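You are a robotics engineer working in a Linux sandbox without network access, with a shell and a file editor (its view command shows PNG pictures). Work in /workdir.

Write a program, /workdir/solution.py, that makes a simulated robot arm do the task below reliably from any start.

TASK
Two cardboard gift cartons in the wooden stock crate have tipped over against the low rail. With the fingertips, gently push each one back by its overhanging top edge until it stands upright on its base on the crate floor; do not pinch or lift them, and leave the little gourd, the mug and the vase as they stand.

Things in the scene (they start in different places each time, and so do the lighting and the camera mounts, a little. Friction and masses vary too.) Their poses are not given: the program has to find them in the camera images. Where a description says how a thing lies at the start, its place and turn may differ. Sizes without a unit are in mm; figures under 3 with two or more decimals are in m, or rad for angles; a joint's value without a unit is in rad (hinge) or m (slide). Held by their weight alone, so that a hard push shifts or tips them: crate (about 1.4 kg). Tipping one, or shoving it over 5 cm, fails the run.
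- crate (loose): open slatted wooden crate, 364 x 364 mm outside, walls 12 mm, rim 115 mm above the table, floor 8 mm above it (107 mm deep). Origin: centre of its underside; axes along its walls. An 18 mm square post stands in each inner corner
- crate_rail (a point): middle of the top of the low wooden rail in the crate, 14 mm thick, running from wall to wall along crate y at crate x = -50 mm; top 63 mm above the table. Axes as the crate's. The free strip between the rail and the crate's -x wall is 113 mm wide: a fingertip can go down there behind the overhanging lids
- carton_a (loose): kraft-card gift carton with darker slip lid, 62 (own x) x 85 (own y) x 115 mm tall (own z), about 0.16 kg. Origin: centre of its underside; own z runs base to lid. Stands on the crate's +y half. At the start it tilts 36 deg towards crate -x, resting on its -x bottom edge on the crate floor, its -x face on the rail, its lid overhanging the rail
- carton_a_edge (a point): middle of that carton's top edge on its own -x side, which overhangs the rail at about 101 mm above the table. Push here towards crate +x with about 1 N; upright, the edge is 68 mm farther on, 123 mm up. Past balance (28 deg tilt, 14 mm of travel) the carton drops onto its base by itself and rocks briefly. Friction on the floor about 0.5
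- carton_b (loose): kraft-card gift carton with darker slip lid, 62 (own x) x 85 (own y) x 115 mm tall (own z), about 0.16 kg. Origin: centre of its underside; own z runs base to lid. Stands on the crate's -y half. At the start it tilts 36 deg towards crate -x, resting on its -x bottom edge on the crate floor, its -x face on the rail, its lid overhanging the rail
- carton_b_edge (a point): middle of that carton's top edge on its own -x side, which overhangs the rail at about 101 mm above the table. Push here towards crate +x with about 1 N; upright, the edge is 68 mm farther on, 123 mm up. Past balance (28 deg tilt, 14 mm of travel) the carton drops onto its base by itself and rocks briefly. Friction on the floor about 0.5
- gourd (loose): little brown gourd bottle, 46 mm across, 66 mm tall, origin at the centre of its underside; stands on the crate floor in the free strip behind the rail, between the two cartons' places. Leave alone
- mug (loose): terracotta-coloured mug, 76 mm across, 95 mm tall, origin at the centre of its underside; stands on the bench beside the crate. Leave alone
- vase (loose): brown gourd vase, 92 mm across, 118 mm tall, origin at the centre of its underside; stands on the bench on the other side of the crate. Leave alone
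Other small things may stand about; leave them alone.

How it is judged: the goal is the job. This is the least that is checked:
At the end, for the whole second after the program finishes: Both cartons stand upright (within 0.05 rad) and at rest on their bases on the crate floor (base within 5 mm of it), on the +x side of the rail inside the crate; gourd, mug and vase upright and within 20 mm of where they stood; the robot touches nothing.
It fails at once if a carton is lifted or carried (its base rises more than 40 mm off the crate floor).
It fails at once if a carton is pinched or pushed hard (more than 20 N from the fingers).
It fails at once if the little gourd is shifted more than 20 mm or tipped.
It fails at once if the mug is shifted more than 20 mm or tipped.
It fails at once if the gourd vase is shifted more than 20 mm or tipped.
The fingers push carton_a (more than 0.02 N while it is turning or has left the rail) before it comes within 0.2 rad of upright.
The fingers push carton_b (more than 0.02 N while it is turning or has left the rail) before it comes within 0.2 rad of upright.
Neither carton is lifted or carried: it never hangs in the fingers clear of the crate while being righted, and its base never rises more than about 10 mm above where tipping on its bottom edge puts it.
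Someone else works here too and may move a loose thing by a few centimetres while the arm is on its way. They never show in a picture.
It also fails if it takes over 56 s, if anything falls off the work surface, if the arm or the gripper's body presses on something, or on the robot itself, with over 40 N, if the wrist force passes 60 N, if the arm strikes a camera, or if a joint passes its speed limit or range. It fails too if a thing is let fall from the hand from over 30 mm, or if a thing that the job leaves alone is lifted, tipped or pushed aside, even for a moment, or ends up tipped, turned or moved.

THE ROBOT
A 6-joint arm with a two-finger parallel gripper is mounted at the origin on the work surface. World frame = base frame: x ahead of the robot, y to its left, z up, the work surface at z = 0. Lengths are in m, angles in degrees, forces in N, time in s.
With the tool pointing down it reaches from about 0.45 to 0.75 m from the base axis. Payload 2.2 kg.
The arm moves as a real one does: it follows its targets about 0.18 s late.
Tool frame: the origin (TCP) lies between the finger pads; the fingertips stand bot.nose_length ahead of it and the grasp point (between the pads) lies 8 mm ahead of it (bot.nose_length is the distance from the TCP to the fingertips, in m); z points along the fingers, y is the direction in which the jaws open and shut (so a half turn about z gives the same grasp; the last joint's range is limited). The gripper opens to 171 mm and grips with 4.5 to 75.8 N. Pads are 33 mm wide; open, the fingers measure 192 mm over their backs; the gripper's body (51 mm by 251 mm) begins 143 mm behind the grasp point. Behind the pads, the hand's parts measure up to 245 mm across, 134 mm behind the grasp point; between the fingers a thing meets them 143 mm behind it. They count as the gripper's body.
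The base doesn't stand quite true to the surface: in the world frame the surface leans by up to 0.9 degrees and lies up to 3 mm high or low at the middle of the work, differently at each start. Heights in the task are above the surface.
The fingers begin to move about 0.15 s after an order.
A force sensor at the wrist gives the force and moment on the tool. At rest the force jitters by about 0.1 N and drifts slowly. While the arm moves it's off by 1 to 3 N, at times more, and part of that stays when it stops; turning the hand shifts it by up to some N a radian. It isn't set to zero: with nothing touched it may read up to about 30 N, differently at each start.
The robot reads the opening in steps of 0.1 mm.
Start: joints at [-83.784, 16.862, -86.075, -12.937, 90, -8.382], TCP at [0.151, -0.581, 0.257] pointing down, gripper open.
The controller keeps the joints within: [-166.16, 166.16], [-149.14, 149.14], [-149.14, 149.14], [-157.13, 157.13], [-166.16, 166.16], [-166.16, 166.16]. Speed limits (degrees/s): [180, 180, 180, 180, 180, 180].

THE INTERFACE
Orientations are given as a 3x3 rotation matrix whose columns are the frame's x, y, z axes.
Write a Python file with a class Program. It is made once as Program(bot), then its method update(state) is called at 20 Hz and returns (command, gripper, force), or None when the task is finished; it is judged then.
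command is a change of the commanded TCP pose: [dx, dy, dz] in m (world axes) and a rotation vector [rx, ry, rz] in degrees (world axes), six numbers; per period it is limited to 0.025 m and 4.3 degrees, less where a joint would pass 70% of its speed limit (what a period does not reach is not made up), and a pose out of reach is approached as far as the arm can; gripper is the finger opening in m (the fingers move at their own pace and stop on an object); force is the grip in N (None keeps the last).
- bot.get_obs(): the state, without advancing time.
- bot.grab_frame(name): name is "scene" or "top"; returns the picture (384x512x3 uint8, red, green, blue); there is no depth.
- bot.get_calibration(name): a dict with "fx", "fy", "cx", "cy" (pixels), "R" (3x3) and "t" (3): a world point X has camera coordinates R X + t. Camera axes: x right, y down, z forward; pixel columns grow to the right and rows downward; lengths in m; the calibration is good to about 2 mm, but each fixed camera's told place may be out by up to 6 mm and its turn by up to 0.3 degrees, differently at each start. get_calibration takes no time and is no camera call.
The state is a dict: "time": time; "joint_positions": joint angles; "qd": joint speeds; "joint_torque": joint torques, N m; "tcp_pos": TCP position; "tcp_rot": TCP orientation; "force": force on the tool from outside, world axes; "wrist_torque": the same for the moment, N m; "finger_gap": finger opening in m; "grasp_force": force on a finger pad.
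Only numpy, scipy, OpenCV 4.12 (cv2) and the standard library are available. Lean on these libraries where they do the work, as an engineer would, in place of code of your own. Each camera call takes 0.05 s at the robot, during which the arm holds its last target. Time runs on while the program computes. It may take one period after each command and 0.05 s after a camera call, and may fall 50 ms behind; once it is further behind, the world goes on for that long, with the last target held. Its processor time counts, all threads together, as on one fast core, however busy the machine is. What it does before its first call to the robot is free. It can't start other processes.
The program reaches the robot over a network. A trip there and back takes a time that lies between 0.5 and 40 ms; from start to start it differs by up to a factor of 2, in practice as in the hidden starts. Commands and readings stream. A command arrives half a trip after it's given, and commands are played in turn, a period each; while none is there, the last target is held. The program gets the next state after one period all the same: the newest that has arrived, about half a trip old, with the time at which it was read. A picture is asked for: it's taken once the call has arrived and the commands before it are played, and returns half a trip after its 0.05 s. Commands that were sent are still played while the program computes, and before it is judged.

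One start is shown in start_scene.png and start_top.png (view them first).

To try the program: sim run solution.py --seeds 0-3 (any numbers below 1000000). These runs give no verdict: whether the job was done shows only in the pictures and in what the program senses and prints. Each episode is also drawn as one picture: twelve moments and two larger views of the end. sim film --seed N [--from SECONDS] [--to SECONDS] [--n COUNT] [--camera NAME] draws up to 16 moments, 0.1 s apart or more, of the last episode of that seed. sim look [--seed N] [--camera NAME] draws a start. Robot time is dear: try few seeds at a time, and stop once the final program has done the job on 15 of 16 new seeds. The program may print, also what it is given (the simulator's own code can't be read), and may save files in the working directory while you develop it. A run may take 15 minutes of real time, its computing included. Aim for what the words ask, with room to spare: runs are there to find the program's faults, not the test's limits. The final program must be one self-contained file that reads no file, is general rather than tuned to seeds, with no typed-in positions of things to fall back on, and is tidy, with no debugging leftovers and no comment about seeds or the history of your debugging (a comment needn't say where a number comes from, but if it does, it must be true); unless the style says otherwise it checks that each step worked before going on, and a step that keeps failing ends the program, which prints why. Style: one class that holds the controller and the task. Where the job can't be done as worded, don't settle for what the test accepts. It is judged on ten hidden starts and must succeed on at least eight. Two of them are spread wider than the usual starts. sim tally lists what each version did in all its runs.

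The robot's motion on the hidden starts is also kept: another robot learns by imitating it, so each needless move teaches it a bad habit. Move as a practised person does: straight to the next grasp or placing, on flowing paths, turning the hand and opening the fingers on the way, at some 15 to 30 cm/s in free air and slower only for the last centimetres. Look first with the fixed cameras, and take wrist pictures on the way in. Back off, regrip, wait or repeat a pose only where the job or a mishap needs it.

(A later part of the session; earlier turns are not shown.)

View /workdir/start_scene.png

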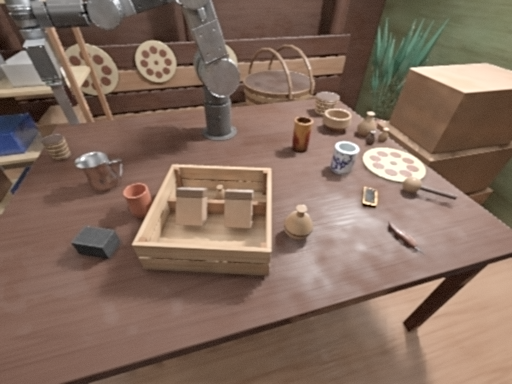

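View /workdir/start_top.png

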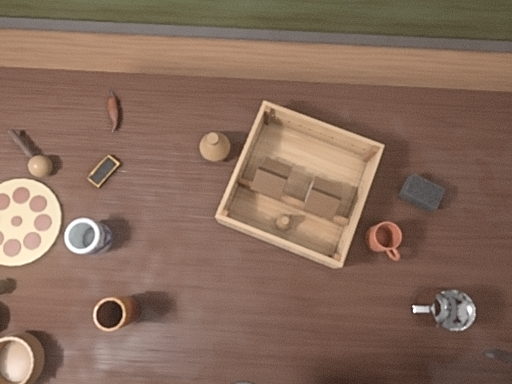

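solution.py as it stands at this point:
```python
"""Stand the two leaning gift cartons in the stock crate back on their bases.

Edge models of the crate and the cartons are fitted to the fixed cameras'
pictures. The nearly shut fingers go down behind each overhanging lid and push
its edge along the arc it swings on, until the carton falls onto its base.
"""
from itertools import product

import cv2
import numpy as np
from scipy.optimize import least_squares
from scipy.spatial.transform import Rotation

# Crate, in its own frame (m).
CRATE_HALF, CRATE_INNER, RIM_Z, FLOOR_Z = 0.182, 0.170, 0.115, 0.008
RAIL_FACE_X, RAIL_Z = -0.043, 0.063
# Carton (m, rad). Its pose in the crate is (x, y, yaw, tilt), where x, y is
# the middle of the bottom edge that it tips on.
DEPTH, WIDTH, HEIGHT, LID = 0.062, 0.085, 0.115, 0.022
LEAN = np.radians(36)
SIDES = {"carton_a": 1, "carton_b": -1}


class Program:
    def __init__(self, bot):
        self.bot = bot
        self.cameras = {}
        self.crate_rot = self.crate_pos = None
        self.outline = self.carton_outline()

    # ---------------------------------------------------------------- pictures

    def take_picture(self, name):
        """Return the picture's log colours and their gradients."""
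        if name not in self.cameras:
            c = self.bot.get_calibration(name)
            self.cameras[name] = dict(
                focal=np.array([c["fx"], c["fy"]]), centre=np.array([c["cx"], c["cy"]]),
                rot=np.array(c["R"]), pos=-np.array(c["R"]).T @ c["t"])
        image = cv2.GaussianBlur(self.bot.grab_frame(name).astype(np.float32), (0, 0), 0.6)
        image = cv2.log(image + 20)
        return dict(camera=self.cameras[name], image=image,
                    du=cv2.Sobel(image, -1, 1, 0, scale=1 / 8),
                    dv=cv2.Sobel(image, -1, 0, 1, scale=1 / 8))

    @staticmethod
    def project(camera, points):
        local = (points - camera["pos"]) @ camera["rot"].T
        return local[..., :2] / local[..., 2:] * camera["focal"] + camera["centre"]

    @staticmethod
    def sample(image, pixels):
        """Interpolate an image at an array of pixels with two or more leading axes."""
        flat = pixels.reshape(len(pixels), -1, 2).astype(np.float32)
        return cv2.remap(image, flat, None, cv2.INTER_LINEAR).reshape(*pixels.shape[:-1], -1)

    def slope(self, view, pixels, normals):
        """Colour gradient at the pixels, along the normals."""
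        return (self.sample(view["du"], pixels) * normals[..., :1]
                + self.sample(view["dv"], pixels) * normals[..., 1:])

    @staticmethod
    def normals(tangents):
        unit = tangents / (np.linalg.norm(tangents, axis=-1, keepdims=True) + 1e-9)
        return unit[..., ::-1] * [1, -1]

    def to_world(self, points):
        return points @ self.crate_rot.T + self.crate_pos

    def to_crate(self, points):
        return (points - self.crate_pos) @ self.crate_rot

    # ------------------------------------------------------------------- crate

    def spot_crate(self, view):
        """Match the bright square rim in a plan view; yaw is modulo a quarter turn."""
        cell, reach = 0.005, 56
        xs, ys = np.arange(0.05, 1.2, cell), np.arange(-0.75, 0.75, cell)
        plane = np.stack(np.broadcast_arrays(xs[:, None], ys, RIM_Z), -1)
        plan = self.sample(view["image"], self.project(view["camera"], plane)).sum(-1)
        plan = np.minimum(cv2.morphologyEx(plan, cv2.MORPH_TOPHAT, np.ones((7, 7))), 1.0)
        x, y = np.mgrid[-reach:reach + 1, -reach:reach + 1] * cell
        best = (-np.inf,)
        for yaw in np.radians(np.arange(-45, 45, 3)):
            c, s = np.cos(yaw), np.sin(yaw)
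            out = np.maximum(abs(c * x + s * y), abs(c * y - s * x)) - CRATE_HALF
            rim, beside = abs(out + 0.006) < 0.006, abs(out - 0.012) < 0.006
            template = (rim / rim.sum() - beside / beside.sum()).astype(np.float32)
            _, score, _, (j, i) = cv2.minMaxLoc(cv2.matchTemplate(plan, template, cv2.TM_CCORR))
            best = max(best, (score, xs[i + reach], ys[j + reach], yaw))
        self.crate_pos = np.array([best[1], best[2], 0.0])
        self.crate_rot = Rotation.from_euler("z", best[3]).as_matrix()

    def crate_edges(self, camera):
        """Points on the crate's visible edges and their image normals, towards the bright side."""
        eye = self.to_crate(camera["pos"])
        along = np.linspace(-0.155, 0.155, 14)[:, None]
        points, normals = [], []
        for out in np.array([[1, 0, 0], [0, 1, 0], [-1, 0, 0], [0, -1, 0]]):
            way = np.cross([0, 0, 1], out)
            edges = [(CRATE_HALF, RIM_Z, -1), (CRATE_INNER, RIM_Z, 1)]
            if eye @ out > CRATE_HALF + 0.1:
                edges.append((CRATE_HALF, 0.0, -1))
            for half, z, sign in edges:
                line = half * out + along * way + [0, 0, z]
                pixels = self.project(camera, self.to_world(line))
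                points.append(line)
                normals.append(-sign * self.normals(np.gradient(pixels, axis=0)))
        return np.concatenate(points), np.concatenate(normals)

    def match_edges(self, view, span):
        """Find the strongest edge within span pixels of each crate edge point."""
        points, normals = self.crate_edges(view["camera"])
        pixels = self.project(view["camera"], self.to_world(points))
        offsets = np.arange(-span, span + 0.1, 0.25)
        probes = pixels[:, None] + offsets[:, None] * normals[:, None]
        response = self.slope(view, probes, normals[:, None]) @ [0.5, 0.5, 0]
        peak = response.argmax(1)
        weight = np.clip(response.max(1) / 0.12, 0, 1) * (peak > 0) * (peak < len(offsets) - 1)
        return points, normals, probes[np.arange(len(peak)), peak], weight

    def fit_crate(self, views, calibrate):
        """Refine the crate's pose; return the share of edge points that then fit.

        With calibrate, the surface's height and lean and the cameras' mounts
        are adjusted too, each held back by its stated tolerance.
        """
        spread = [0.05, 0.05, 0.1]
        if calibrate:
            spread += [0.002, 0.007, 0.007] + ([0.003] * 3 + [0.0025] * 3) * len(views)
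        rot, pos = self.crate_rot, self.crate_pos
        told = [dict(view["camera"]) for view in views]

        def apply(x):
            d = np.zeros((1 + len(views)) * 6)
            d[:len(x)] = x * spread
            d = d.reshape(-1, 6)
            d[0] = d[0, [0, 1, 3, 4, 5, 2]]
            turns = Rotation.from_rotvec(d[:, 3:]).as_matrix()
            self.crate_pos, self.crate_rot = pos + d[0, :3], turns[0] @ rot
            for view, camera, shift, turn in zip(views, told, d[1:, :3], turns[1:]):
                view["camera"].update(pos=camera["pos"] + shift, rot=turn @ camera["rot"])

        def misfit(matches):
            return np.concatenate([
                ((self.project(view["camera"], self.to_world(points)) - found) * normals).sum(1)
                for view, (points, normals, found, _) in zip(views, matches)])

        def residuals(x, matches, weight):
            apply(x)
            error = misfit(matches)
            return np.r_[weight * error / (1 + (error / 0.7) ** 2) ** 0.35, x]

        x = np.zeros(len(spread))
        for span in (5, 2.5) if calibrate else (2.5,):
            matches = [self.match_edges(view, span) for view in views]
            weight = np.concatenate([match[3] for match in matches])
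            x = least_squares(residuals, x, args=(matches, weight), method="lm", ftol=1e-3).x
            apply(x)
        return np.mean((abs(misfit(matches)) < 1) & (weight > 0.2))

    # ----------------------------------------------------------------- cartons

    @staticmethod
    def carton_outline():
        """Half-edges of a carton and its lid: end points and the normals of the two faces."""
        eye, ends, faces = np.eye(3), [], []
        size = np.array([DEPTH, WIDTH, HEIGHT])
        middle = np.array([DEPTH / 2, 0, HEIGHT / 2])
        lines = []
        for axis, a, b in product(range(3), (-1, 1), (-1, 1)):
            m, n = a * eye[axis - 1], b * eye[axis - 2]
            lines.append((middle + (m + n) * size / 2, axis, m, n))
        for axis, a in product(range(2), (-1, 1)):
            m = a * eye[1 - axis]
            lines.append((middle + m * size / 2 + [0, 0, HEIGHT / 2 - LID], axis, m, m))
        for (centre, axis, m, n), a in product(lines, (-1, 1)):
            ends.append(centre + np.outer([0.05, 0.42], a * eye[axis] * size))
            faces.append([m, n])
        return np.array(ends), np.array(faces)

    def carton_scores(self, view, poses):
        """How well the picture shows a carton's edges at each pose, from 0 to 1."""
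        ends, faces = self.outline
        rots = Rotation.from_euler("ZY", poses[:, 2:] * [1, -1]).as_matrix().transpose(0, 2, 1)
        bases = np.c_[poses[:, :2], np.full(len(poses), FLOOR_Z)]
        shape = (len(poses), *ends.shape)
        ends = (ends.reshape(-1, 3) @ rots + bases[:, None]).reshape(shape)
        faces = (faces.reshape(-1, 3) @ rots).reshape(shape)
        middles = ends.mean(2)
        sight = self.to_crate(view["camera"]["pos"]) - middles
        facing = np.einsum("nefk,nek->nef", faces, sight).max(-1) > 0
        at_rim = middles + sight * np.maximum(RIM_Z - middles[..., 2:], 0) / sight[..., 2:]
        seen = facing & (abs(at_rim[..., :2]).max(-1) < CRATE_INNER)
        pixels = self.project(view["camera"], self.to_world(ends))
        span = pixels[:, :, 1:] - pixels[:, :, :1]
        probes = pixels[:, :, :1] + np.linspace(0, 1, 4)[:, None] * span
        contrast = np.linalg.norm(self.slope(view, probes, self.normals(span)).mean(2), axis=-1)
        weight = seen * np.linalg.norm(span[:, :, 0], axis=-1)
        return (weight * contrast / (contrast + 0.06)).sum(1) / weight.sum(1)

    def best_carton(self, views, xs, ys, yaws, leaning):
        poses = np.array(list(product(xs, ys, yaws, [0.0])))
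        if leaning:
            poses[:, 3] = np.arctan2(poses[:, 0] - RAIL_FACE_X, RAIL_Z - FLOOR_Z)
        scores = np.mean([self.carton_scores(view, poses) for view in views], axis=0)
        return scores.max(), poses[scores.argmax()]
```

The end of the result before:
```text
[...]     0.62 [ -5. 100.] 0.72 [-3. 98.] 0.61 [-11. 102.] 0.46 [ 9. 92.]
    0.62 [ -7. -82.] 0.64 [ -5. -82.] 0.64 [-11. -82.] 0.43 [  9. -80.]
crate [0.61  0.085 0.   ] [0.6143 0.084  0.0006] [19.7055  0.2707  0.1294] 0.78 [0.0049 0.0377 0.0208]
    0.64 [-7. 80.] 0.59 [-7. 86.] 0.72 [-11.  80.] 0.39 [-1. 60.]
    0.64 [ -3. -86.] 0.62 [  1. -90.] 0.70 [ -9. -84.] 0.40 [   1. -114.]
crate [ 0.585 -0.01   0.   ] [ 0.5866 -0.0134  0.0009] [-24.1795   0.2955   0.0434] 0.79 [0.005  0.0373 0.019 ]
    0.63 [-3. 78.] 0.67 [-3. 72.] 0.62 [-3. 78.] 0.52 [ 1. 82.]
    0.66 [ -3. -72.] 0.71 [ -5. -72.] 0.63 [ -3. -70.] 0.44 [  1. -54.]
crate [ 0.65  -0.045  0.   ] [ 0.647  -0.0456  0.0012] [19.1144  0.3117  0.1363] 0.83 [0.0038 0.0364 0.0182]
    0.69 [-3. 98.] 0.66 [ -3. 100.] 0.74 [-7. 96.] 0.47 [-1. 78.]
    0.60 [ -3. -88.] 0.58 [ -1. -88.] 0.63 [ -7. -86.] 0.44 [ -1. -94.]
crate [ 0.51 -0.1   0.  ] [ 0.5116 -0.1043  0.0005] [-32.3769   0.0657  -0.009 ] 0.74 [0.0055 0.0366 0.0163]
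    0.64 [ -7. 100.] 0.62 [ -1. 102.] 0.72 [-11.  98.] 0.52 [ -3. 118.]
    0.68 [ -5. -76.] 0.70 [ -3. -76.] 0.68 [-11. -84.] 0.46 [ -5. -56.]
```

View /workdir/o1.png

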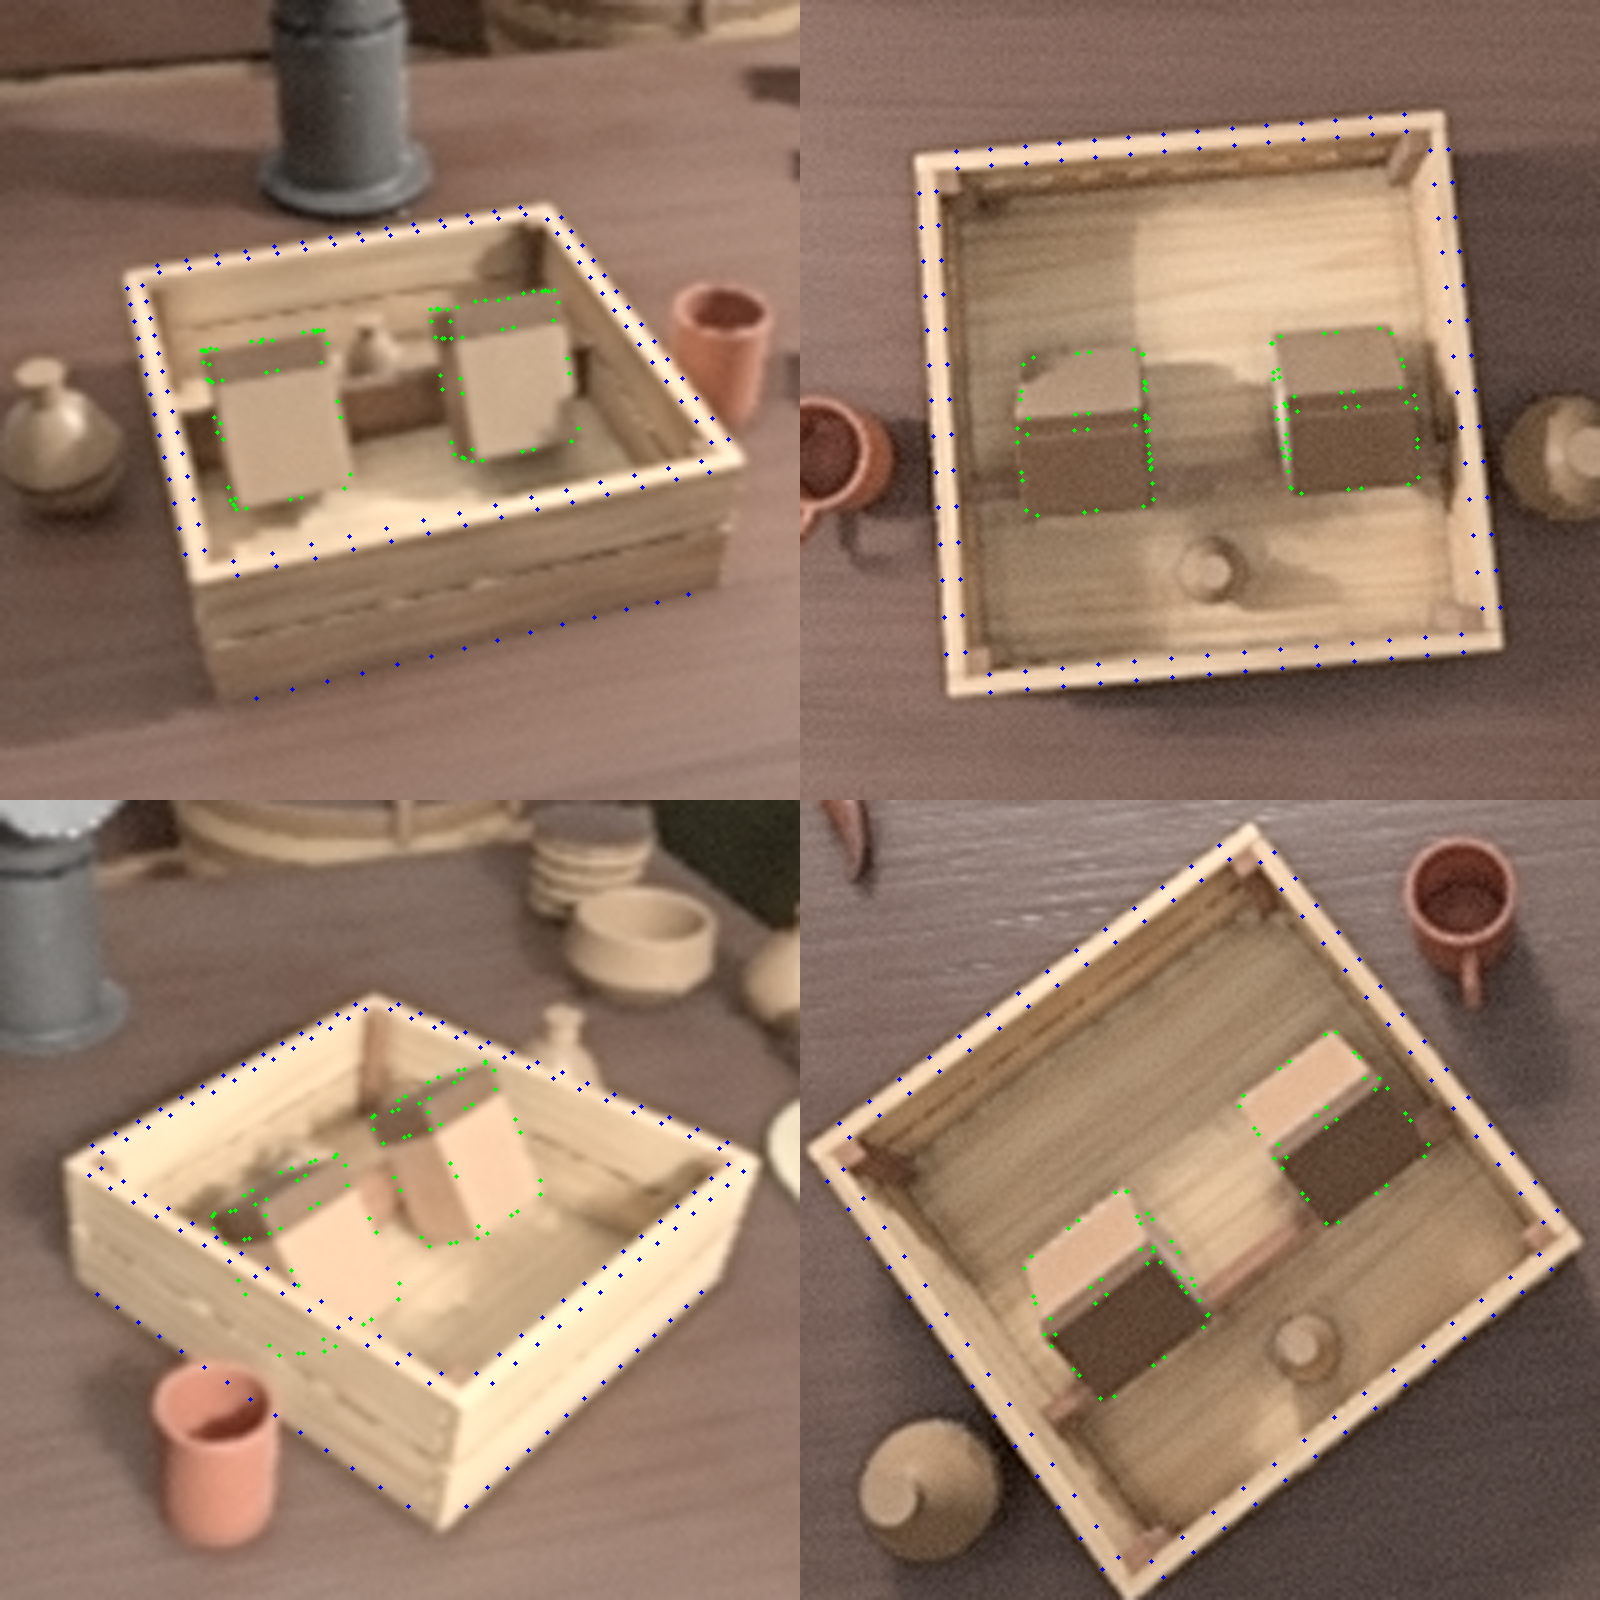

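```bash
cd /workdir; python3 - <<'E'
s=open('solution.py').read()
s=s.replace('from itertools import product\n','from collections import deque\nfrom itertools import product\n')
s=s.replace('''LEAN = np.radians(36)
SIDES = {"carton_a": 1, "carton_b": -1}
''','''LEAN = np.radians(36)
PIVOT_X = RAIL_FACE_X + (RAIL_Z - FLOOR_Z) * np.tan(LEAN)
SIDES = {"carton_a": 1, "carton_b": -1}

# Robot. A hand pose is (x, y, z, yaw) of the TCP, with the fingers pointing down.
PERIOD = 0.05
START_TCP = (0.151, -0.581, 0.257)
INNER_REACH = 0.47
PAD_WIDTH, FINGER_GAP, GRIP = 0.033, 0.010, 5.0
FREE_SPEED, CRATE_SPEED, PUSH_SPEED, TURN_SPEED = 0.28, 0.18, 0.06, 1.2
BLEND_PERIODS = 7
BUMP_FORCE = 12.0

# The push.
STANDOFF = 0.022  # the fingers go down this far behind the lid's edge
OVERLAP = 0.016  # the fingertips reach this far below the edge
RELEASE_TILT = np.radians(16)  # well past balance, well short of upright
CLEAR_Z = 0.175  # fingertip height that clears the crate and all in it
ROCKING_TIME = 1.2
MAX_PUSHES, MAX_LOOKS = 3, 4

# Least evidence for accepting a fit.
CRATE_FIT, CARTON_FIT = 0.5, 0.45


class Failure(Exception):
    """The task cannot go on."""


class Bump(Exception):
    """The hand ran into something."""
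''')
s=s.replace('''        self.outline = self.carton_outline()
''','''        self.outline = self.carton_outline()
        self.cartons = {}
        self.state = self.force_zero = None
        self.guide = self.target = self.recent = None
        self.task = self.run()

    def update(self, state):
        self.state = state
        try:
            return next(self.task, None)
        except Failure as failure:
            print(f"Stopped: {failure}.")
            return None

    # -------------------------------------------------------------------- task

    def run(self):
        axis = self.state["tcp_rot"][:, 0]
        self.guide = self.target = np.r_[START_TCP, np.arctan2(axis[1], axis[0])]
        self.recent = deque([self.guide] * BLEND_PERIODS, BLEND_PERIODS)
        yield from self.retry(self.survey, "the crate and its cartons were not found")
        pushes = dict.fromkeys(SIDES, 0)
        while self.leaning():
            try:
                yield from self.right_cartons(pushes)
            except Bump:
                print("The hand bumped into something; backing out.")
                self.halt()
            yield from self.withdraw()
            yield from self.look()
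        print("Both cartons stand upright.")

    def leaning(self):
        """The cartons that still lean, nearest to the hand first."""
        names = [name for name, pose in self.cartons.items() if pose[3] > 0]
        return sorted(names, key=lambda name: np.linalg.norm(
            self.hand_pose(name, LEAN)[:2] - self.guide[:2]))

    def right_cartons(self, pushes):
        """Push every leaning carton once, in one pass along the rail."""
        for index, name in enumerate(self.leaning()):
            pushes[name] += 1
            if pushes[name] > MAX_PUSHES:
                yield from self.withdraw()
                raise Failure(f"{name} still leans after {MAX_PUSHES} tries")
            yield from self.cross_to(name) if index else self.approach(name)
            yield from self.move(self.hand_pose(name, LEAN), PUSH_SPEED)
            yield from self.move(self.hand_pose(name, RELEASE_TILT), PUSH_SPEED)
            yield from self.hold(4)
            self.pushed_at = self.state["time"]

    def approach(self, name):
        """Swing over to the carton, look whether anything has moved, and go down behind it."""
        start, above = self.guide, self.hand_pose(name, LEAN, STANDOFF, CLEAR_Z)
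        reach = min(INNER_REACH, np.hypot(*above[:2]), np.hypot(*start[:2]))
        for pose in np.linspace(start, above, 12)[1:]:
            pose[:2] *= max(1, reach / np.hypot(*pose[:2]))
            yield from self.move(pose, FREE_SPEED)
        yield from self.hold(4)
        yield from self.look()
        yield from self.move(self.hand_pose(name, LEAN, STANDOFF, CLEAR_Z), CRATE_SPEED)
        self.force_zero = self.state["force"]
        yield from self.move(self.hand_pose(name, LEAN, STANDOFF), CRATE_SPEED)
        yield from self.hold(2)

    def cross_to(self, name):
        """Curve back over the rail and the gourd to the place behind the other carton."""
        behind = self.hand_pose(name, LEAN, STANDOFF)
        beside = behind + np.r_[self.crate_rot @ [-0.004, -SIDES[name] * 0.075, 0.025], 0]
        yield from self.move(beside, CRATE_SPEED)
        yield from self.move(behind, CRATE_SPEED)
        yield from self.hold(2)

    def withdraw(self):
        """Rise out of the crate and let the cartons come to rest."""
        self.force_zero = None
        above = self.guide.copy()
        above[2] = max(above[2], CLEAR_Z + self.bot.nose_length)
        yield from self.move(above, CRATE_SPEED)
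        yield from self.hold(BLEND_PERIODS + 30)

    def hand_pose(self, name, tilt, back=0.0, height=None):
        """The pose that puts the fingers' side on the lid's edge at this tilt, or behind it."""
        x, y = self.cartons[name][:2]
        if height is None:
            height = FLOOR_Z + HEIGHT * np.cos(tilt) - OVERLAP
        tips = self.to_world(np.array([x - HEIGHT * np.sin(tilt) - back - PAD_WIDTH / 2, y, height]))
        bearing = np.arctan2(self.crate_pos[1], self.crate_pos[0])
        yaw = bearing + (self.crate_yaw() - bearing + np.pi / 2) % np.pi - np.pi / 2
        return np.r_[tips + [0, 0, self.bot.nose_length], yaw]

    def retry(self, attempt, complaint):
        for _ in range(MAX_LOOKS):
            if attempt():
                return
            yield from self.hold(4)
        raise Failure(complaint)

    def look(self):
        yield from self.retry(self.track, "lost sight of the crate or a carton")

    # ------------------------------------------------------------------ motion

    def step(self):
        """Command the moving average of the guide pose, which rounds corners and ramps speed."""
        if self.force_zero is not None:
            if np.linalg.norm(self.state["force"] - self.force_zero) > BUMP_FORCE:
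                raise Bump
        self.recent.append(self.guide)
        target = np.mean(self.recent, axis=0)
        change, self.target = target - self.target, target
        return np.r_[change[:3], 0, 0, np.degrees(change[3])], FINGER_GAP, GRIP

    def move(self, pose, speed):
        """Run the guide straight to a pose; the next move blends in."""
        change = pose - self.guide
        duration = max(np.linalg.norm(change[:3]) / speed, abs(change[3]) / TURN_SPEED)
        for guide in np.linspace(self.guide, pose, round(duration / PERIOD) + 1)[1:]:
            self.guide = guide
            yield self.step()

    def hold(self, periods):
        for _ in range(periods):
            yield self.step()

    def halt(self):
        """Drop the rest of the path and take the guide back to where the hand is."""
        self.guide = np.r_[self.state["tcp_pos"], self.target[3]]
        self.recent.extend([self.target] * 2 + [self.guide] * (BLEND_PERIODS - 2))

    # -------------------------------------------------------------- perception

    def survey(self):
        """Find the crate and both cartons with both cameras."""
        self.cameras.clear()
        views = [self.take_picture("top"), self.take_picture("scene")]
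        self.spot_crate(views[0])
        if self.fit_crate(views, calibrate=True) < CRATE_FIT:
            return False
        turns = Rotation.from_euler("z", [0, 90, 180, 270], degrees=True).as_matrix()
        rots, scores = self.crate_rot @ turns, []
        for self.crate_rot in rots:
            scores.append(sum(self.find_leaning(views, side)[0] for side in SIDES.values()))
        self.crate_rot = rots[np.argmax(scores)]
        return self.find_cartons(views)

    def track(self):
        """Update the crate and cartons from the scene camera, whose view the arm leaves free."""
        views = [self.take_picture("scene")]
        return self.fit_crate(views, calibrate=False) >= CRATE_FIT and self.find_cartons(views)
''')
s=s.replace('''    def to_world(self''','''    def crate_yaw(self):
        return np.arctan2(self.crate_rot[1, 0], self.crate_rot[0, 0])

    def to_world(self''')
i=s.index('    def best_carton')
s=s[:i]+'''    def best_carton(self, views, xs, ys, yaws, tilt):
        poses = np.array(list(product(xs, ys, yaws, [tilt])))
        scores = np.mean([self.carton_scores(view, poses) for view in views], axis=0)
        return scores.max(), poses[scores.argmax()]

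    def find_leaning(self, views, side):
        return self.best_carton(views, [PIVOT_X], side * np.arange(0.03, 0.128, 0.002), [0], LEAN)

    def find_cartons(self, views):
        """Place each carton, leaning or upright, whichever the pictures support more."""
        for name, side in SIDES.items():
            score, pose = self.find_leaning(views, side)
            upright = self.best_carton(views, PIVOT_X + np.arange(-0.009, 0.016, 0.003),
                                       side * np.arange(0.03, 0.128, 0.003), [0], 0.0)
            if upright[0] > score:
                score, pose = upright
            if score < CARTON_FIT:
                return False
            self.cartons[name] = pose
        return True
'''
open('solution.py','w').write(s)
E
cat > mkdev.sh <<'E'
cat solution.py > dev.py
cat >> dev.py <<'X'

import pickle as _pk, time as _t
_P = Program
class _Bot:
    def __init__(s, b, o): s.b, s.o, s.nose_length = b, o, b.nose_length
    def get_calibration(s, n): return s.b.get_calibration(n)
    def get_obs(s): return s.b.get_obs()
    def grab_frame(s, n):
        im = s.b.grab_frame(n); s.o.frames.append((s.o.state['time'], n, im, s.b.get_calibration(n))); return im
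class Program(_P):
    def __init__(s, bot):
        s.frames, s.log = [], []
        _P.__init__(s, _Bot(bot, s))
    def fit_crate(s, v, calibrate):
        r = _P.fit_crate(s, v, calibrate)
        print('t=%.2f crate' % s.state['time'], (s.crate_pos*1000).round(1), round(np.degrees(s.crate_yaw()),1), 'fit %.2f' % r); return r
    def find_cartons(s, v):
        r = _P.find_cartons(s, v)
        print('   ', r, {k[-1]: (p*[1000,1000,57.3,57.3]).round().tolist() for k, p in s.cartons.items()}); return r
    def update(s, st):
        r = _P.update(s, st)
        s.log.append((st, s.target.copy(), s.crate_pos.copy(), s.crate_rot.copy()))
        if r is None:
            f = 'runs/%d.pkl' % (_t.time_ns()//1000 % 10**11); print(f)
            _pk.dump((s.log, s.frames), open(f, 'wb'))
        return r
X
E
mkdir -p runs; sh mkdev.sh; sim run dev.py --seeds 0-3
```

```text
seed 0: ran (10.42 s, 0.12 s of it while the program computed)
  peaks (forces smoothed over 0.04 s; joint_speed as a share of its limit): {'wrist_N': 2.04, 'joint_speed': 0.23}
  printed:
    t=0.00 crate [ 577.8 -135.5    2.4] -33.4 fit 0.71
        True {'a': [-3.0, 100.0, 0.0, 36.0], 'b': [-3.0, -68.0, 0.0, 36.0]}
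    t=2.57 crate [ 577.8 -135.6    2.4] -33.3 fit 0.78
        True {'a': [-3.0, 98.0, 0.0, 36.0], 'b': [-3.0, -70.0, 0.0, 36.0]}
    t=9.04 crate [ 577.6 -135.5    2.4] -33.4 fit 0.76
        True {'a': [-0.0, 99.0, 0.0, 0.0], 'b': [-0.0, -69.0, 0.0, 0.0]}
    Both cartons stand upright.
    runs/21592779704.pkl
seed 1: ran (11.13 s, 0.12 s of it while the program computed)
  peaks (forces smoothed over 0.04 s; joint_speed as a share of its limit): {'wrist_N': 1.99, 'joint_speed': 0.23}
  printed:
    t=0.00 crate [5.167e+02 2.046e+02 5.000e-01] 30.8 fit 0.76
        True {'a': [-3.0, 82.0, 0.0, 36.0], 'b': [-3.0, -100.0, 0.0, 36.0]}
    t=3.17 crate [5.171e+02 2.043e+02 5.000e-01] 30.8 fit 0.66
        True {'a': [-3.0, 82.0, 0.0, 36.0], 'b': [-3.0, -102.0, 0.0, 36.0]}
    t=9.75 crate [5.171e+02 2.041e+02 5.000e-01] 30.9 fit 0.64
        True {'a': [-3.0, 78.0, 0.0, 0.0], 'b': [-3.0, -102.0, 0.0, 0.0]}
    Both cartons stand upright.
    runs/21592946301.pkl
seed 2: ran (9.94 s, 0.12 s of it while the program computed)
  peaks (forces smoothed over 0.04 s; joint_speed as a share of its limit): {'wrist_N': 1.88, 'joint_speed': 0.3}
  printed:
    t=0.00 crate [ 483.9 -134.2    1.1] -28.1 fit 0.77
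        True {'a': [-3.0, 92.0, 0.0, 36.0], 'b': [-3.0, -78.0, 0.0, 36.0]}
    t=2.10 crate [ 483.5 -134.2    1.1] -28.1 fit 0.68
        True {'a': [-3.0, 92.0, 0.0, 36.0], 'b': [-3.0, -76.0, 0.0, 36.0]}
    t=8.57 crate [ 483.2 -133.8    1.1] -28.1 fit 0.66
        True {'a': [-0.0, 99.0, 0.0, 0.0], 'b': [3.0, -75.0, 0.0, 0.0]}
    Both cartons stand upright.
    runs/21592131355.pkl
seed 3: ran (10.05 s, 0.12 s of it while the program computed)
  peaks (forces smoothed over 0.04 s; joint_speed as a share of its limit): {'wrist_N': 2.13, 'joint_speed': 0.27}
  printed:
    t=0.00 crate [ 4.961e+02 -2.320e+01 -1.000e-01] 5.6 fit 0.74
        True {'a': [-3.0, 82.0, 0.0, 36.0], 'b': [-3.0, -92.0, 0.0, 36.0]}
    t=2.12 crate [ 4.962e+02 -2.320e+01 -1.000e-01] 5.7 fit 0.60
        True {'a': [-3.0, 84.0, 0.0, 36.0], 'b': [-3.0, -90.0, 0.0, 36.0]}
    t=8.66 crate [ 4.954e+02 -2.310e+01 -1.000e-01] 5.6 fit 0.63
        True {'a': [-3.0, 84.0, 0.0, 0.0], 'b': [-3.0, -99.0, 0.0, 0.0]}
    Both cartons stand upright.
    runs/21591937308.pkl
seed 0 drawn, picture: /workdir/pics/film_17_0.png
seed 1 drawn, picture: /workdir/pics/film_17_1.png
seed 2 drawn, picture: /workdir/pics/film_17_2.png
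seed 3 drawn, picture: /workdir/pics/film_17_3.png
4 run
```

View /workdir/pics/film_17_2.png

```bash
cd /workdir; sim film --seed 3 --from 5.6 --to 8.6 --n 16; cat > lg.py <<'E'
import pickle,sys,numpy as np
np.set_printoptions(precision=1,suppress=True,linewidth=200)
log,fr=pickle.load(open(sys.argv[1],'rb'))
pp=None
for st,t,cp,cr in log[::2]:
    p=st['tcp_pos'];v=0 if pp is None else np.linalg.norm(p-pp[0])/(st['time']-pp[1]);pp=(p,st['time'])
    print('%.2f'%st['time'],'tip',((p-[0,0,.019]-cp)@cr+[.0165,0,0])*1000,'err',(p-t[:3])*1000,'v %.2f'%v,'F',st['force']-log[0][0]['force'],st['joint_positions'].round(),'%.1f'%(st['finger_gap']*1000))
E
python3 lg.py runs/21592131355.pkl
```

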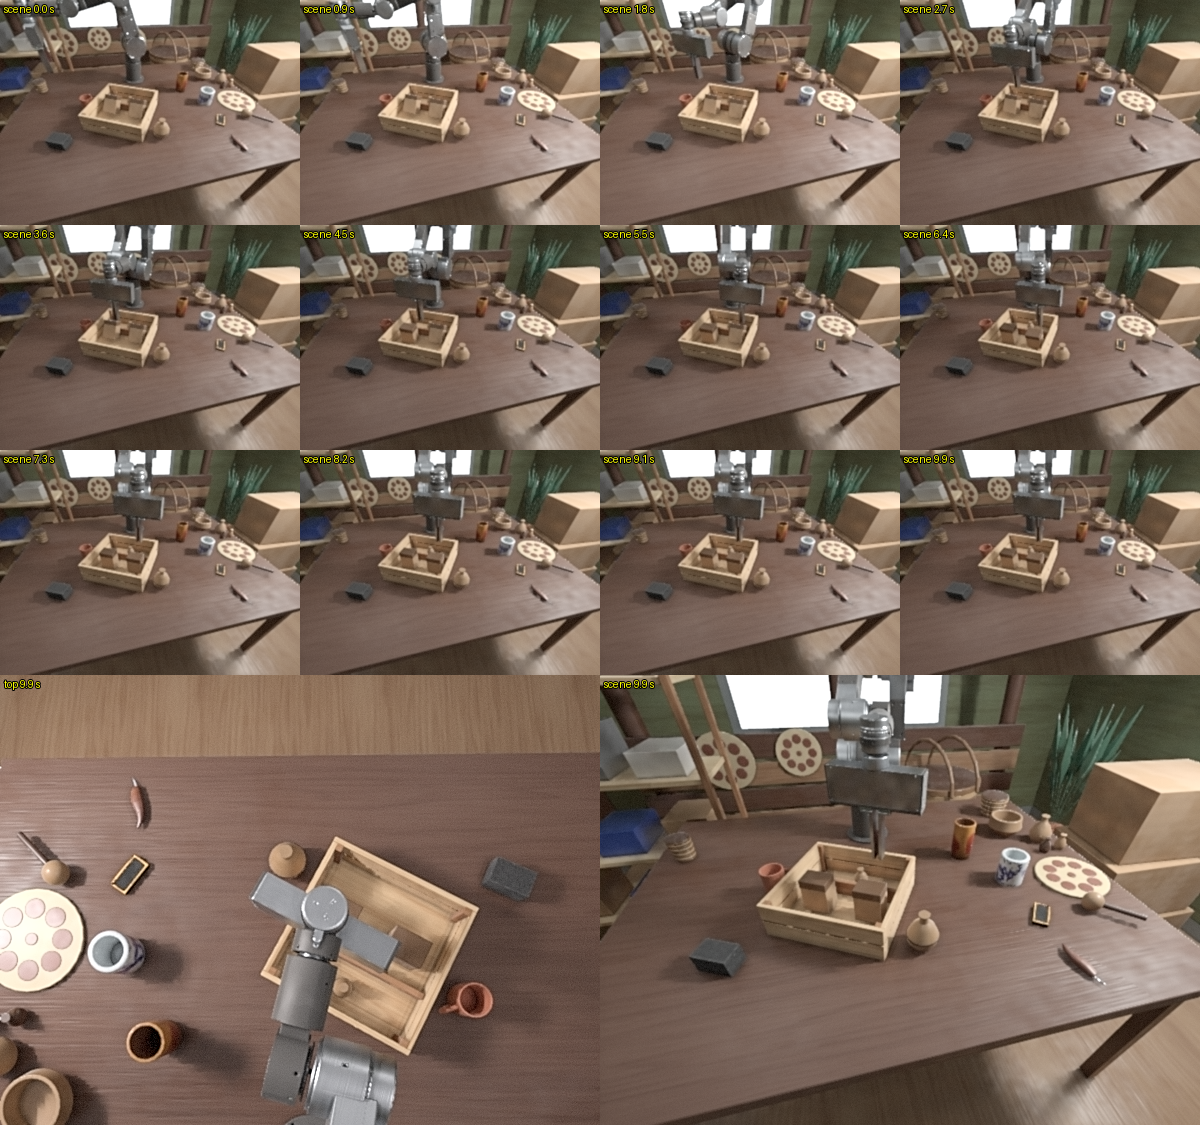

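```text
picture: /workdir/pics/part_0_3.png
0.00 tip [ -70.3 -544.   230.3] err [ -1.2   4.4 -10.1] v 0.00 F [0. 0. 0.] [-84.  17. -87. -13.  90.  -8.] 171.4
0.35 tip [ -70.3 -544.1  230.4] err [-5.6 -5.  -8.6] v 0.00 F [-0.1 -0.4  0. ] [-84.  17. -87. -13.  90.  -8.] 171.4
0.45 tip [ -70.3 -543.1  231.4] err [-12.9 -20.8  -5.2] v 0.01 F [-0.3 -1.4 -1.3] [-84.  17. -87. -13.  90.  -9.] 170.0
0.55 tip [ -69.3 -536.7  234.6] err [-20.2 -39.7   1.5] v 0.07 F [-0.  -0.8  1.6] [-83.  16. -88. -14.  90.  -9.] 159.7
0.65 tip [ -69.9 -521.1  233.5] err [-25.5 -51.6   4.3] v 0.16 F [-1.9  0.1  0.7] [-82.  14. -91. -15.  90. -10.] 147.3
0.75 tip [ -71.1 -497.6  230.2] err [-27.6 -56.3   5. ] v 0.24 F [ 0.2 -1.5 -0.6] [-81.  11. -96. -16.  90. -11.] 134.7
0.85 tip [ -72.3 -470.7  227.4] err [-28.1 -57.9   6.1] v 0.27 F [ 0.3 -0.5  0.4] [ -79.    7. -100.  -17.   90.  -12.] 121.9
0.95 tip [ -73.7 -442.6  224.1] err [-28.2 -58.4   6.8] v 0.28 F [-0.2 -0.3  0.4] [ -78.    4. -105.  -18.   90.  -13.] 109.2
1.05 tip [ -75.2 -414.2  220.5] err [-28.2 -58.5   7.2] v 0.29 F [ 0.1 -0.9  0.5] [ -76.    1. -109.  -19.   90.  -14.] 96.4
1.15 tip [ -76.8 -385.7  216.8] err [-28.3 -58.6   7.5] v 0.29 F [-0.3 -1.1  2.3] [ -73.   -2. -113.  -20.   90.  -14.] 83.8
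1.25 tip [ -78.4 -357.3  213. ] err [-28.3 -58.7   7.7] v 0.29 F [-0.3 -0.9 -1.1] [ -71.   -5. -116.  -20.   90.  -15.] 71.1
1.35 tip [ -79.9 -328.8  209.2] err [-28.4 -58.7   7.8] v 0.29 F [-1.8 -0.5 -2.1] [ -69.   -8. -119.  -21.   90.  -15.] 58.4
1.45 tip [ -81.5 -300.3  205.4] err [-28.5 -58.8   8. ] v 0.29 F [ 0.4  0.9 -2.3] [ -66.  -11. -122.  -21.   90.  -15.] 45.8
1.55 tip [ -83.1 -271.9  201.5] err [-28.5 -58.9   8.1] v 0.29 F [ 0.6  1.2 -1.4] [ -63.  -13. -125.  -21.   90.  -15.] 33.0
1.65 tip [ -84.6 -243.5  197.6] err [-28.6 -59.1   8.2] v 0.29 F [-0.3  0.5 -0.2] [ -60.  -16. -127.  -22.   90.  -15.] 20.3
1.75 tip [ -86.1 -215.1  193.7] err [-28.7 -59.2   8.3] v 0.29 F [-0.  -0.9 -0.4] [ -56.  -18. -130.  -22.   90.  -14.] 11.5
1.85 tip [ -87.7 -186.7  189.8] err [-28.7 -59.4   8.3] v 0.29 F [ 0.6  0.6 -0.8] [ -52.  -19. -131.  -22.   90.  -13.] 10.1
1.95 tip [ -89.2 -158.3  185.9] err [-26.2 -54.    7.6] v 0.29 F [-2.5  0.4  0.2] [ -49.  -20. -133.  -22.   90.  -12.] 10.0
2.05 tip [ -90.8 -130.5  182. ] err [-20.6 -41.7   5.7] v 0.28 F [0.9 0.2 0.3] [ -45.  -21. -134.  -23.   90.  -11.] 10.0
2.22 tip [-93.2 -94.9 176.8] err [ -8.9 -15.1   5.5] v 0.21 F [ 1.   3.3 -1.3] [ -39.  -21. -135.  -24.   90.  -10.] 10.0
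2.32 tip [-93.2 -85.5 175.9] err [-4.6 -7.  13.7] v 0.09 F [ 0.4  1.2 -0.1] [ -38.  -21. -135.  -24.   90.   -9.] 10.0
2.42 tip [-91.9 -80.3 173.3] err [-1.  -3.3 25.3] v 0.06 F [-0.6  1.5  1.3] [ -37.  -20. -136.  -26.   90.   -9.] 10.0
2.52 tip [-91.9 -78.2 165.2] err [-0.2 -1.8 35.2] v 0.08 F [0.1 0.3 1.4] [ -37.  -19. -137.  -28.   90.   -9.] 10.0
2.62 tip [-91.6 -77.4 152.9] err [ 0.4 -1.6 40.8] v 0.12 F [-0.1  1.1  1.2] [ -37.  -18. -139.  -31.   90.   -9.] 10.0
2.72 tip [-91.7 -77.  136.5] err [ 0.4 -1.4 38.6] v 0.16 F [-0.5  1.5 -1.3] [ -37.  -15. -141.  -36.   90.   -8.] 10.0
2.82 tip [-92.2 -76.6 118.9] err [-1.1 -0.3 30. ] v 0.18 F [-1.4 -0.2 -1.7] [ -37.  -12. -143.  -41.   90.   -8.] 10.0
2.92 tip [-93.  -76.2 103.4] err [-4.4  1.9 18.4] v 0.16 F [-0.9  1.5 -0.7] [ -37.   -9. -145.  -46.   90.   -8.] 10.0
3.02 tip [-92.5 -76.   92.6] err [-8.2  4.3  7.6] v 0.11 F [-0.   0.4 -0.8] [ -36.   -6. -146.  -50.   90.   -8.] 10.0
3.12 tip [-90.2 -75.9  86.9] err [-11.6   6.3   1.7] v 0.06 F [ 0.3  0.7 -0.2] [ -36.   -4. -146.  -52.   90.   -8.] 10.0
3.22 tip [-86.  -75.7  85.1] err [-13.1   7.3  -1.1] v 0.05 F [-0.6 -0.1 -0.8] [ -36.   -3. -146.  -53.   90.   -8.] 10.0
3.32 tip [-78.9 -75.8  86.1] err [-12.    6.7  -1.7] v 0.07 F [ 0.5 -0.3  0.3] [ -36.   -2. -145.  -53.   90.   -8.] 10.0
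3.42 tip [-72.5 -75.8  87.1] err [-11.3   6.3  -3.2] v 0.06 F [-0.1  0.6  0.4] [ -36.   -1. -143.  -53.   90.   -8.] 10.0
3.52 tip [-67.  -75.7  88.3] err [-11.2   6.4  -4.8] v 0.06 F [0.2 1.6 0.7] [ -36.    0. -142.  -52.   90.   -8.] 10.0
3.62 tip [-61.4 -75.6  90.4] err [-11.2   6.4  -5.4] v 0.06 F [-0.8 -0.1  0.3] [ -36.    1. -141.  -52.   90.   -8.] 10.0
3.72 tip [-55.8 -75.6  93. ] err [-11.1   6.4  -5.5] v 0.06 F [-0.1 -0.1  0.6] [ -36.    1. -140.  -51.   90.   -8.] 10.0
3.82 tip [-50.3 -75.6  95.5] err [-10.1   5.9  -5.1] v 0.06 F [-0.2  1.   0.7] [ -36.    2. -138.  -50.   90.   -7.] 10.0
3.92 tip [-44.9 -75.6  98.1] err [-7.8  4.6 -3.9] v 0.06 F [0.1 1.1 0.4] [ -35.    2. -137.  -49.   90.   -7.] 10.0
4.02 tip [-40.3 -75.6 100.3] err [-4.4 -1.  -2.5] v 0.05 F [ 0.4  0.8 -0.5] [ -35.    2. -136.  -49.   90.   -7.] 10.0
4.12 tip [-37.5 -75.3 101.7] err [ -0.8 -11.3  -1.8] v 0.03 F [-0.  -0.5  0.4] [ -35.    3. -135.  -48.   90.   -7.] 10.0
4.22 tip [-37.8 -72.6 102.2] err [  1.6 -23.3  -2.4] v 0.03 F [ 0.1 -0.1 -0.4] [ -35.    2. -135.  -48.   90.   -7.] 10.0
4.32 tip [-41.1 -66.1 103.5] err [  3.6 -34.6  -2.5] v 0.07 F [ 0.7 -0.5  0.7] [ -34.    2. -136.  -48.   90.   -6.] 10.0
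4.42 tip [-48.3 -55.1 104.5] err [  4.2 -40.   -2.7] v 0.13 F [-1.6 -1.1 -0.6] [ -33.    0. -137.  -47.   90.   -5.] 10.0
4.52 tip [-57.5 -40.9 105.9] err [  4.5 -41.7  -2.6] v 0.17 F [-1.5  0.6  1.8] [ -31.   -1. -138.  -47.   90.   -3.] 10.0
4.62 tip [-67.3 -25.9 107.4] err [  2.6 -41.4  -0.9] v 0.18 F [ 0.2 -0.9  2. ] [ -29.   -3. -139.  -46.   90.   -1.] 10.0
4.72 tip [-77.1 -10.4 108.7] err [ -2.2 -39.6   2.6] v 0.18 F [ 0.6 -0.5  1.9] [ -27.   -4. -140.  -46.   90.    1.] 10.0
4.82 tip [-85.2   5.2 109.2] err [ -8.4 -37.3   7.2] v 0.18 F [0.8 2.1 0.4] [ -24.   -5. -141.  -46.   90.    4.] 10.0
4.92 tip [-91.2  21.1 107.6] err [-14.9 -34.8  11.2] v 0.17 F [-1.1 -0.4 -0.9] [ -22.   -5. -141.  -46.   90.    6.] 10.0
5.02 tip [-93.9  37.3 104.4] err [-17.6 -32.5  13.2] v 0.17 F [-1.3  0.1 -0.6] [ -20.   -4. -141.  -47.   90.    8.] 10.0
5.12 tip [-94.9  53.5  99. ] err [-16.8 -26.6  11.4] v 0.17 F [ 0.1 -0.6 -0.8] [ -17.   -2. -140.  -49.   90.   11.] 10.0
5.22 tip [-94.8  68.6  93.7] err [-14.7 -17.4   8.1] v 0.16 F [ 0.7  0.7 -1.8] [ -15.    0. -140.  -50.   90.   13.] 10.0
5.32 tip [-94.2  80.4  89.3] err [-12.8  -6.3   4.2] v 0.13 F [ 0.5  1.6 -1.5] [ -14.    2. -139.  -51.   90.   14.] 10.0
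5.42 tip [-91.8  87.9  86.9] err [-12.3   1.9   1.8] v 0.08 F [-0.8  2.1 -0.2] [ -13.    4. -138.  -52.   90.   15.] 10.0
5.52 tip [-87.5  91.   86. ] err [-12.5   5.5   0.5] v 0.05 F [-1.3  0.7  0.4] [ -12.    5. -137.  -52.   90.   16.] 10.0
5.62 tip [-81.9  92.2  86.1] err [-12.2   6.7  -0.8] v 0.06 F [-0.3  1.1  0.2] [ -12.    6. -136.  -52.   90.   16.] 10.0
5.72 tip [-75.6  92.5  86.7] err [-11.4   6.7  -2.4] v 0.06 F [0.7 0.2 0.6] [ -13.    7. -135.  -52.   90.   15.] 10.0
5.82 tip [-70.1  92.4  87.3] err [-11.5   6.6  -4.4] v 0.06 F [ 0.2  0.6 -0.8] [ -13.    7. -134.  -51.   90.   15.] 10.0
5.92 tip [-64.4  92.4  89. ] err [-11.4   6.5  -5.4] v 0.06 F [-0.7 -0.4  0.4] [ -13.    8. -133.  -51.   90.   15.] 10.0
6.02 tip [-58.7  92.4  91.5] err [-11.2   6.5  -5.6] v 0.06 F [-0.3  0.8 -0. ] [ -13.    8. -132.  -50.   90.   15.] 10.0
6.12 tip [-53.1  92.4  94.1] err [-10.8   6.3  -5.5] v 0.06 F [-0.2  0.5 -0.2] [ -13.    9. -130.  -49.   90.   15.] 10.0
6.22 tip [-47.7  92.4  96.7] err [-9.1  5.4 -4.6] v 0.06 F [ 0.1  0.4 -0.1] [ -14.    9. -129.  -48.   90.   15.] 10.0
6.32 tip [-42.5  92.4  99.2] err [-6.3  3.9 -4.4] v 0.06 F [-0.1  0.5  0.3] [ -14.    9. -128.  -47.   90.   14.] 10.0
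6.42 tip [-38.7  92.4 101.1] err [-3.3  2.2 -9. ] v 0.04 F [ 0.2  0.3 -0.1] [ -14.    9. -127.  -47.   90.   14.] 10.0
6.52 tip [-36.9  92.2 102.7] err [ -1.8   1.2 -18.7] v 0.02 F [ 0.4  0.2 -0.3] [ -14.    9. -127.  -46.   90.   14.] 10.0
6.62 tip [-36.8  92.  107.3] err [ -1.8   0.9 -30.5] v 0.05 F [-0.3 -0.7 -1.9] [ -14.    9. -126.  -44.   90.   14.] 10.0
6.72 tip [-36.1  92.2 117.5] err [ -1.1   0.7 -36.7] v 0.10 F [ 1.7  1.3 -2.2] [ -14.    7. -125.  -42.   90.   14.] 10.0
6.82 tip [-35.8  92.4 131.9] err [ -0.8   0.6 -33.6] v 0.14 F [2.5 1.3 0.3] [ -14.    5. -124.  -39.   90.   14.] 10.0
6.92 tip [-34.7  92.9 148.5] err [  0.5   0.4 -23.3] v 0.17 F [-0.1 -0.   2.4] [ -14.    3. -122.  -35.   90.   14.] 10.0
7.02 tip [-34.3  93.1 161.5] err [  0.9   0.3 -11.5] v 0.13 F [0.8 0.7 0.8] [ -14.    2. -121.  -32.   90.   14.] 10.0
7.12 tip [-34.4  93.1 169.5] err [ 0.8  0.3 -3.6] v 0.08 F [1.1 0.8 1.2] [ -14.    1. -120.  -31.   90.   14.] 10.0
7.22 tip [-34.8  93.  172.3] err [ 0.4  0.4 -0.8] v 0.03 F [0.1 0.7 0.5] [ -14.    0. -119.  -30.   90.   14.] 10.0
7.32 tip [-35.6  92.8 172.1] err [-0.4  0.6 -0.9] v 0.01 F [-0.7  0.4 -0.2] [ -14.    0. -119.  -29.   90.   14.] 10.0
7.42 tip [-35.6  92.8 172.4] err [-0.4  0.5 -0.7] v 0.00 F [ 0.2  0.4 -0.2] [ -14.    0. -119.  -29.   90.   14.] 10.0
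7.52 tip [-35.3  92.9 172.8] err [-0.1  0.4 -0.2] v 0.01 F [ 0.2  0.7 -0.2] [ -14.    0. -119.  -29.   90.   14.] 10.0
7.62 tip [-35.2  92.9 173.1] err [-0.   0.4  0.1] v 0.00 F [0.1 0.3 0.1] [ -14.    0. -119.  -29.   90.   14.] 10.0
7.72 tip [-35.1  92.9 173.3] err [0.1 0.4 0.2] v 0.00 F [ 0.1  0.5 -0.3] [ -14.    0. -119.  -29.   90.   14.] 10.0
7.82 tip [-35.1  92.9 173.4] err [0.1 0.4 0.3] v 0.00 F [0.  0.6 0. ] [ -14.    0. -119.  -29.   90.   14.] 10.0
7.92 tip [-35.   92.9 173.4] err [0.2 0.4 0.4] v 0.00 F [-0.2  0.4  0. ] [ -14.    0. -119.  -29.   90.   14.] 10.0
8.02 tip [-35.   92.9 173.5] err [0.2 0.4 0.4] v 0.00 F [-0.1  0.4  0. ] [ -14.    0. -119.  -29.   90.   14.] 10.0
8.12 tip [-35.   92.9 173.5] err [0.2 0.4 0.5] v 0.00 F [-0.   0.7 -0. ] [ -14.    0. -119.  -29.   90.   14.] 10.0
8.22 tip [-35.   92.9 173.5] err [0.2 0.4 0.5] v 0.00 F [-0.1  0.5 -0.1] [ -14.    0. -119.  -29.   90.   14.] 10.0
8.32 tip [-35.   92.9 173.5] err [0.2 0.4 0.5] v 0.00 F [ 0.1  0.5 -0.1] [ -14.    0. -119.  -29.   90.   14.] 10.0
8.42 tip [-35.   92.9 173.5] err [0.2 0.4 0.5] v 0.00 F [-0.1  0.5 -0.1] [ -14.    0. -119.  -29.   90.   14.] 10.0
8.52 tip [-35.   92.9 173.5] err [0.2 0.4 0.5] v 0.00 F [ 0.1  0.4 -0.1] [ -14.    0. -119.  -29.   90.   14.] 10.0
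```

View /workdir/pics/part_0_3.png

```bash
cd /workdir; cat > kin.py <<'E'
import pickle,glob,numpy as np
np.set_printoptions(precision=4,suppress=True,linewidth=200)
Q=[];P=[];Z=[]
for f in glob.glob('runs/*.pkl'):
    log,_=pickle.load(open(f,'rb'))
    for st,*_ in log: Q.append(np.radians(st['joint_positions']));P.append(st['tcp_pos']);Z.append(st['tcp_rot'][:,2])
Q,P,Z=map(np.array,(Q,P,Z))
c,s=np.cos(Q[:,0]),np.sin(Q[:,0])
r=P[:,0]*c+P[:,1]*s;l=-P[:,0]*s+P[:,1]*c;print('lat',l.mean(),l.std())
a1=Q[:,1];a2=a1-Q[:,2];a3=a2+Q[:,3];o=np.ones_like(a1)
print(np.degrees(a3).min(),np.degrees(a3).max())
A=np.r_[np.c_[np.sin(a1),np.sin(a2),np.sin(a3),np.cos(a3),0*o],np.c_[np.cos(a1),np.cos(a2),np.cos(a3),-np.sin(a3),o]]
x,res,*_=np.linalg.lstsq(A,np.r_[r,P[:,2]],rcond=None);print(x,np.sqrt(res/len(A)))
L1,L2,a,b,h=x
for j3 in(149,145,142,140):
  D=np.sqrt(L1**2+L2**2+2*L1*L2*np.cos(np.radians(j3)))
  for tilt in(0,10,15,20):
    t=np.radians(90+tilt);out=[]
    for z in(.105,.14,.2):
        dz=z-(a*np.cos(t)-b*np.sin(t))-h
        out.append(np.hypot(np.sqrt(max(D*D-dz*dz,0))+a*np.sin(t)+b*np.cos(t),l.mean()))
    print(j3,round(D,3),tilt,np.array(out))
E
python3 kin.py
```

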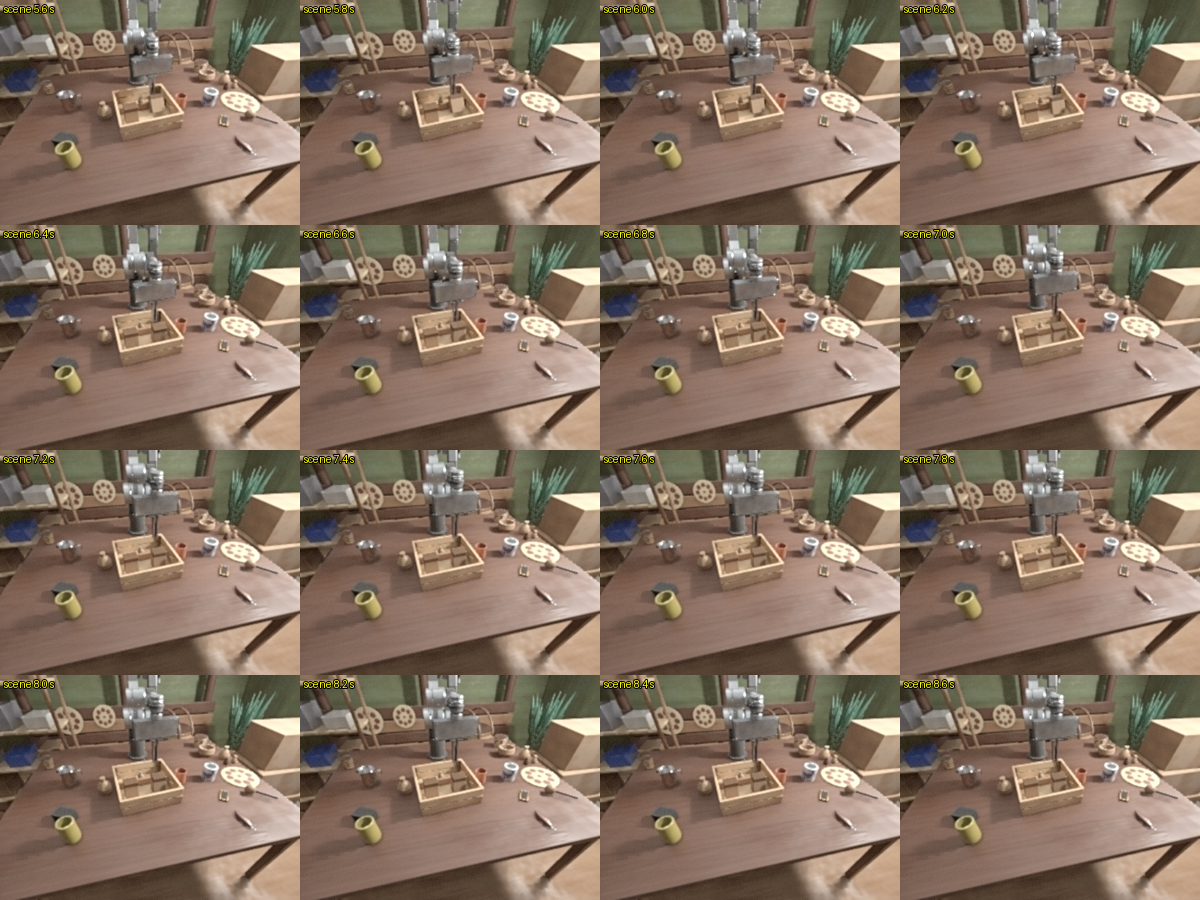

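```text
lat 0.08746140289695092 5.334095149660494e-05
89.72785155834161 91.34880746197715
[0.3147 0.2872 0.2224 0.2986 0.3192] [0.]
149 0.163 0 [0.3723 0.3447 0.239 ]
149 0.163 10 [0.2926 0.2388 0.1887]
149 0.163 15 [0.2494 0.163  0.163 ]
149 0.163 20 [0.2057 0.1381 0.1381]
145 0.183 0 [0.3945 0.3714 0.2725]
145 0.183 10 [0.3188 0.2807 0.1887]
145 0.183 15 [0.2785 0.2299 0.163 ]
145 0.183 20 [0.2382 0.1747 0.1381]
142 0.198 0 [0.4106 0.3899 0.3178]
142 0.198 10 [0.337  0.3046 0.1887]
142 0.198 15 [0.298  0.2589 0.163 ]
142 0.198 20 [0.2592 0.2128 0.1381]
140 0.207 0 [0.4212 0.4018 0.3382]
140 0.207 10 [0.3487 0.3191 0.1887]
140 0.207 15 [0.3104 0.2753 0.163 ]
140 0.207 20 [0.2722 0.2316 0.1381]
```

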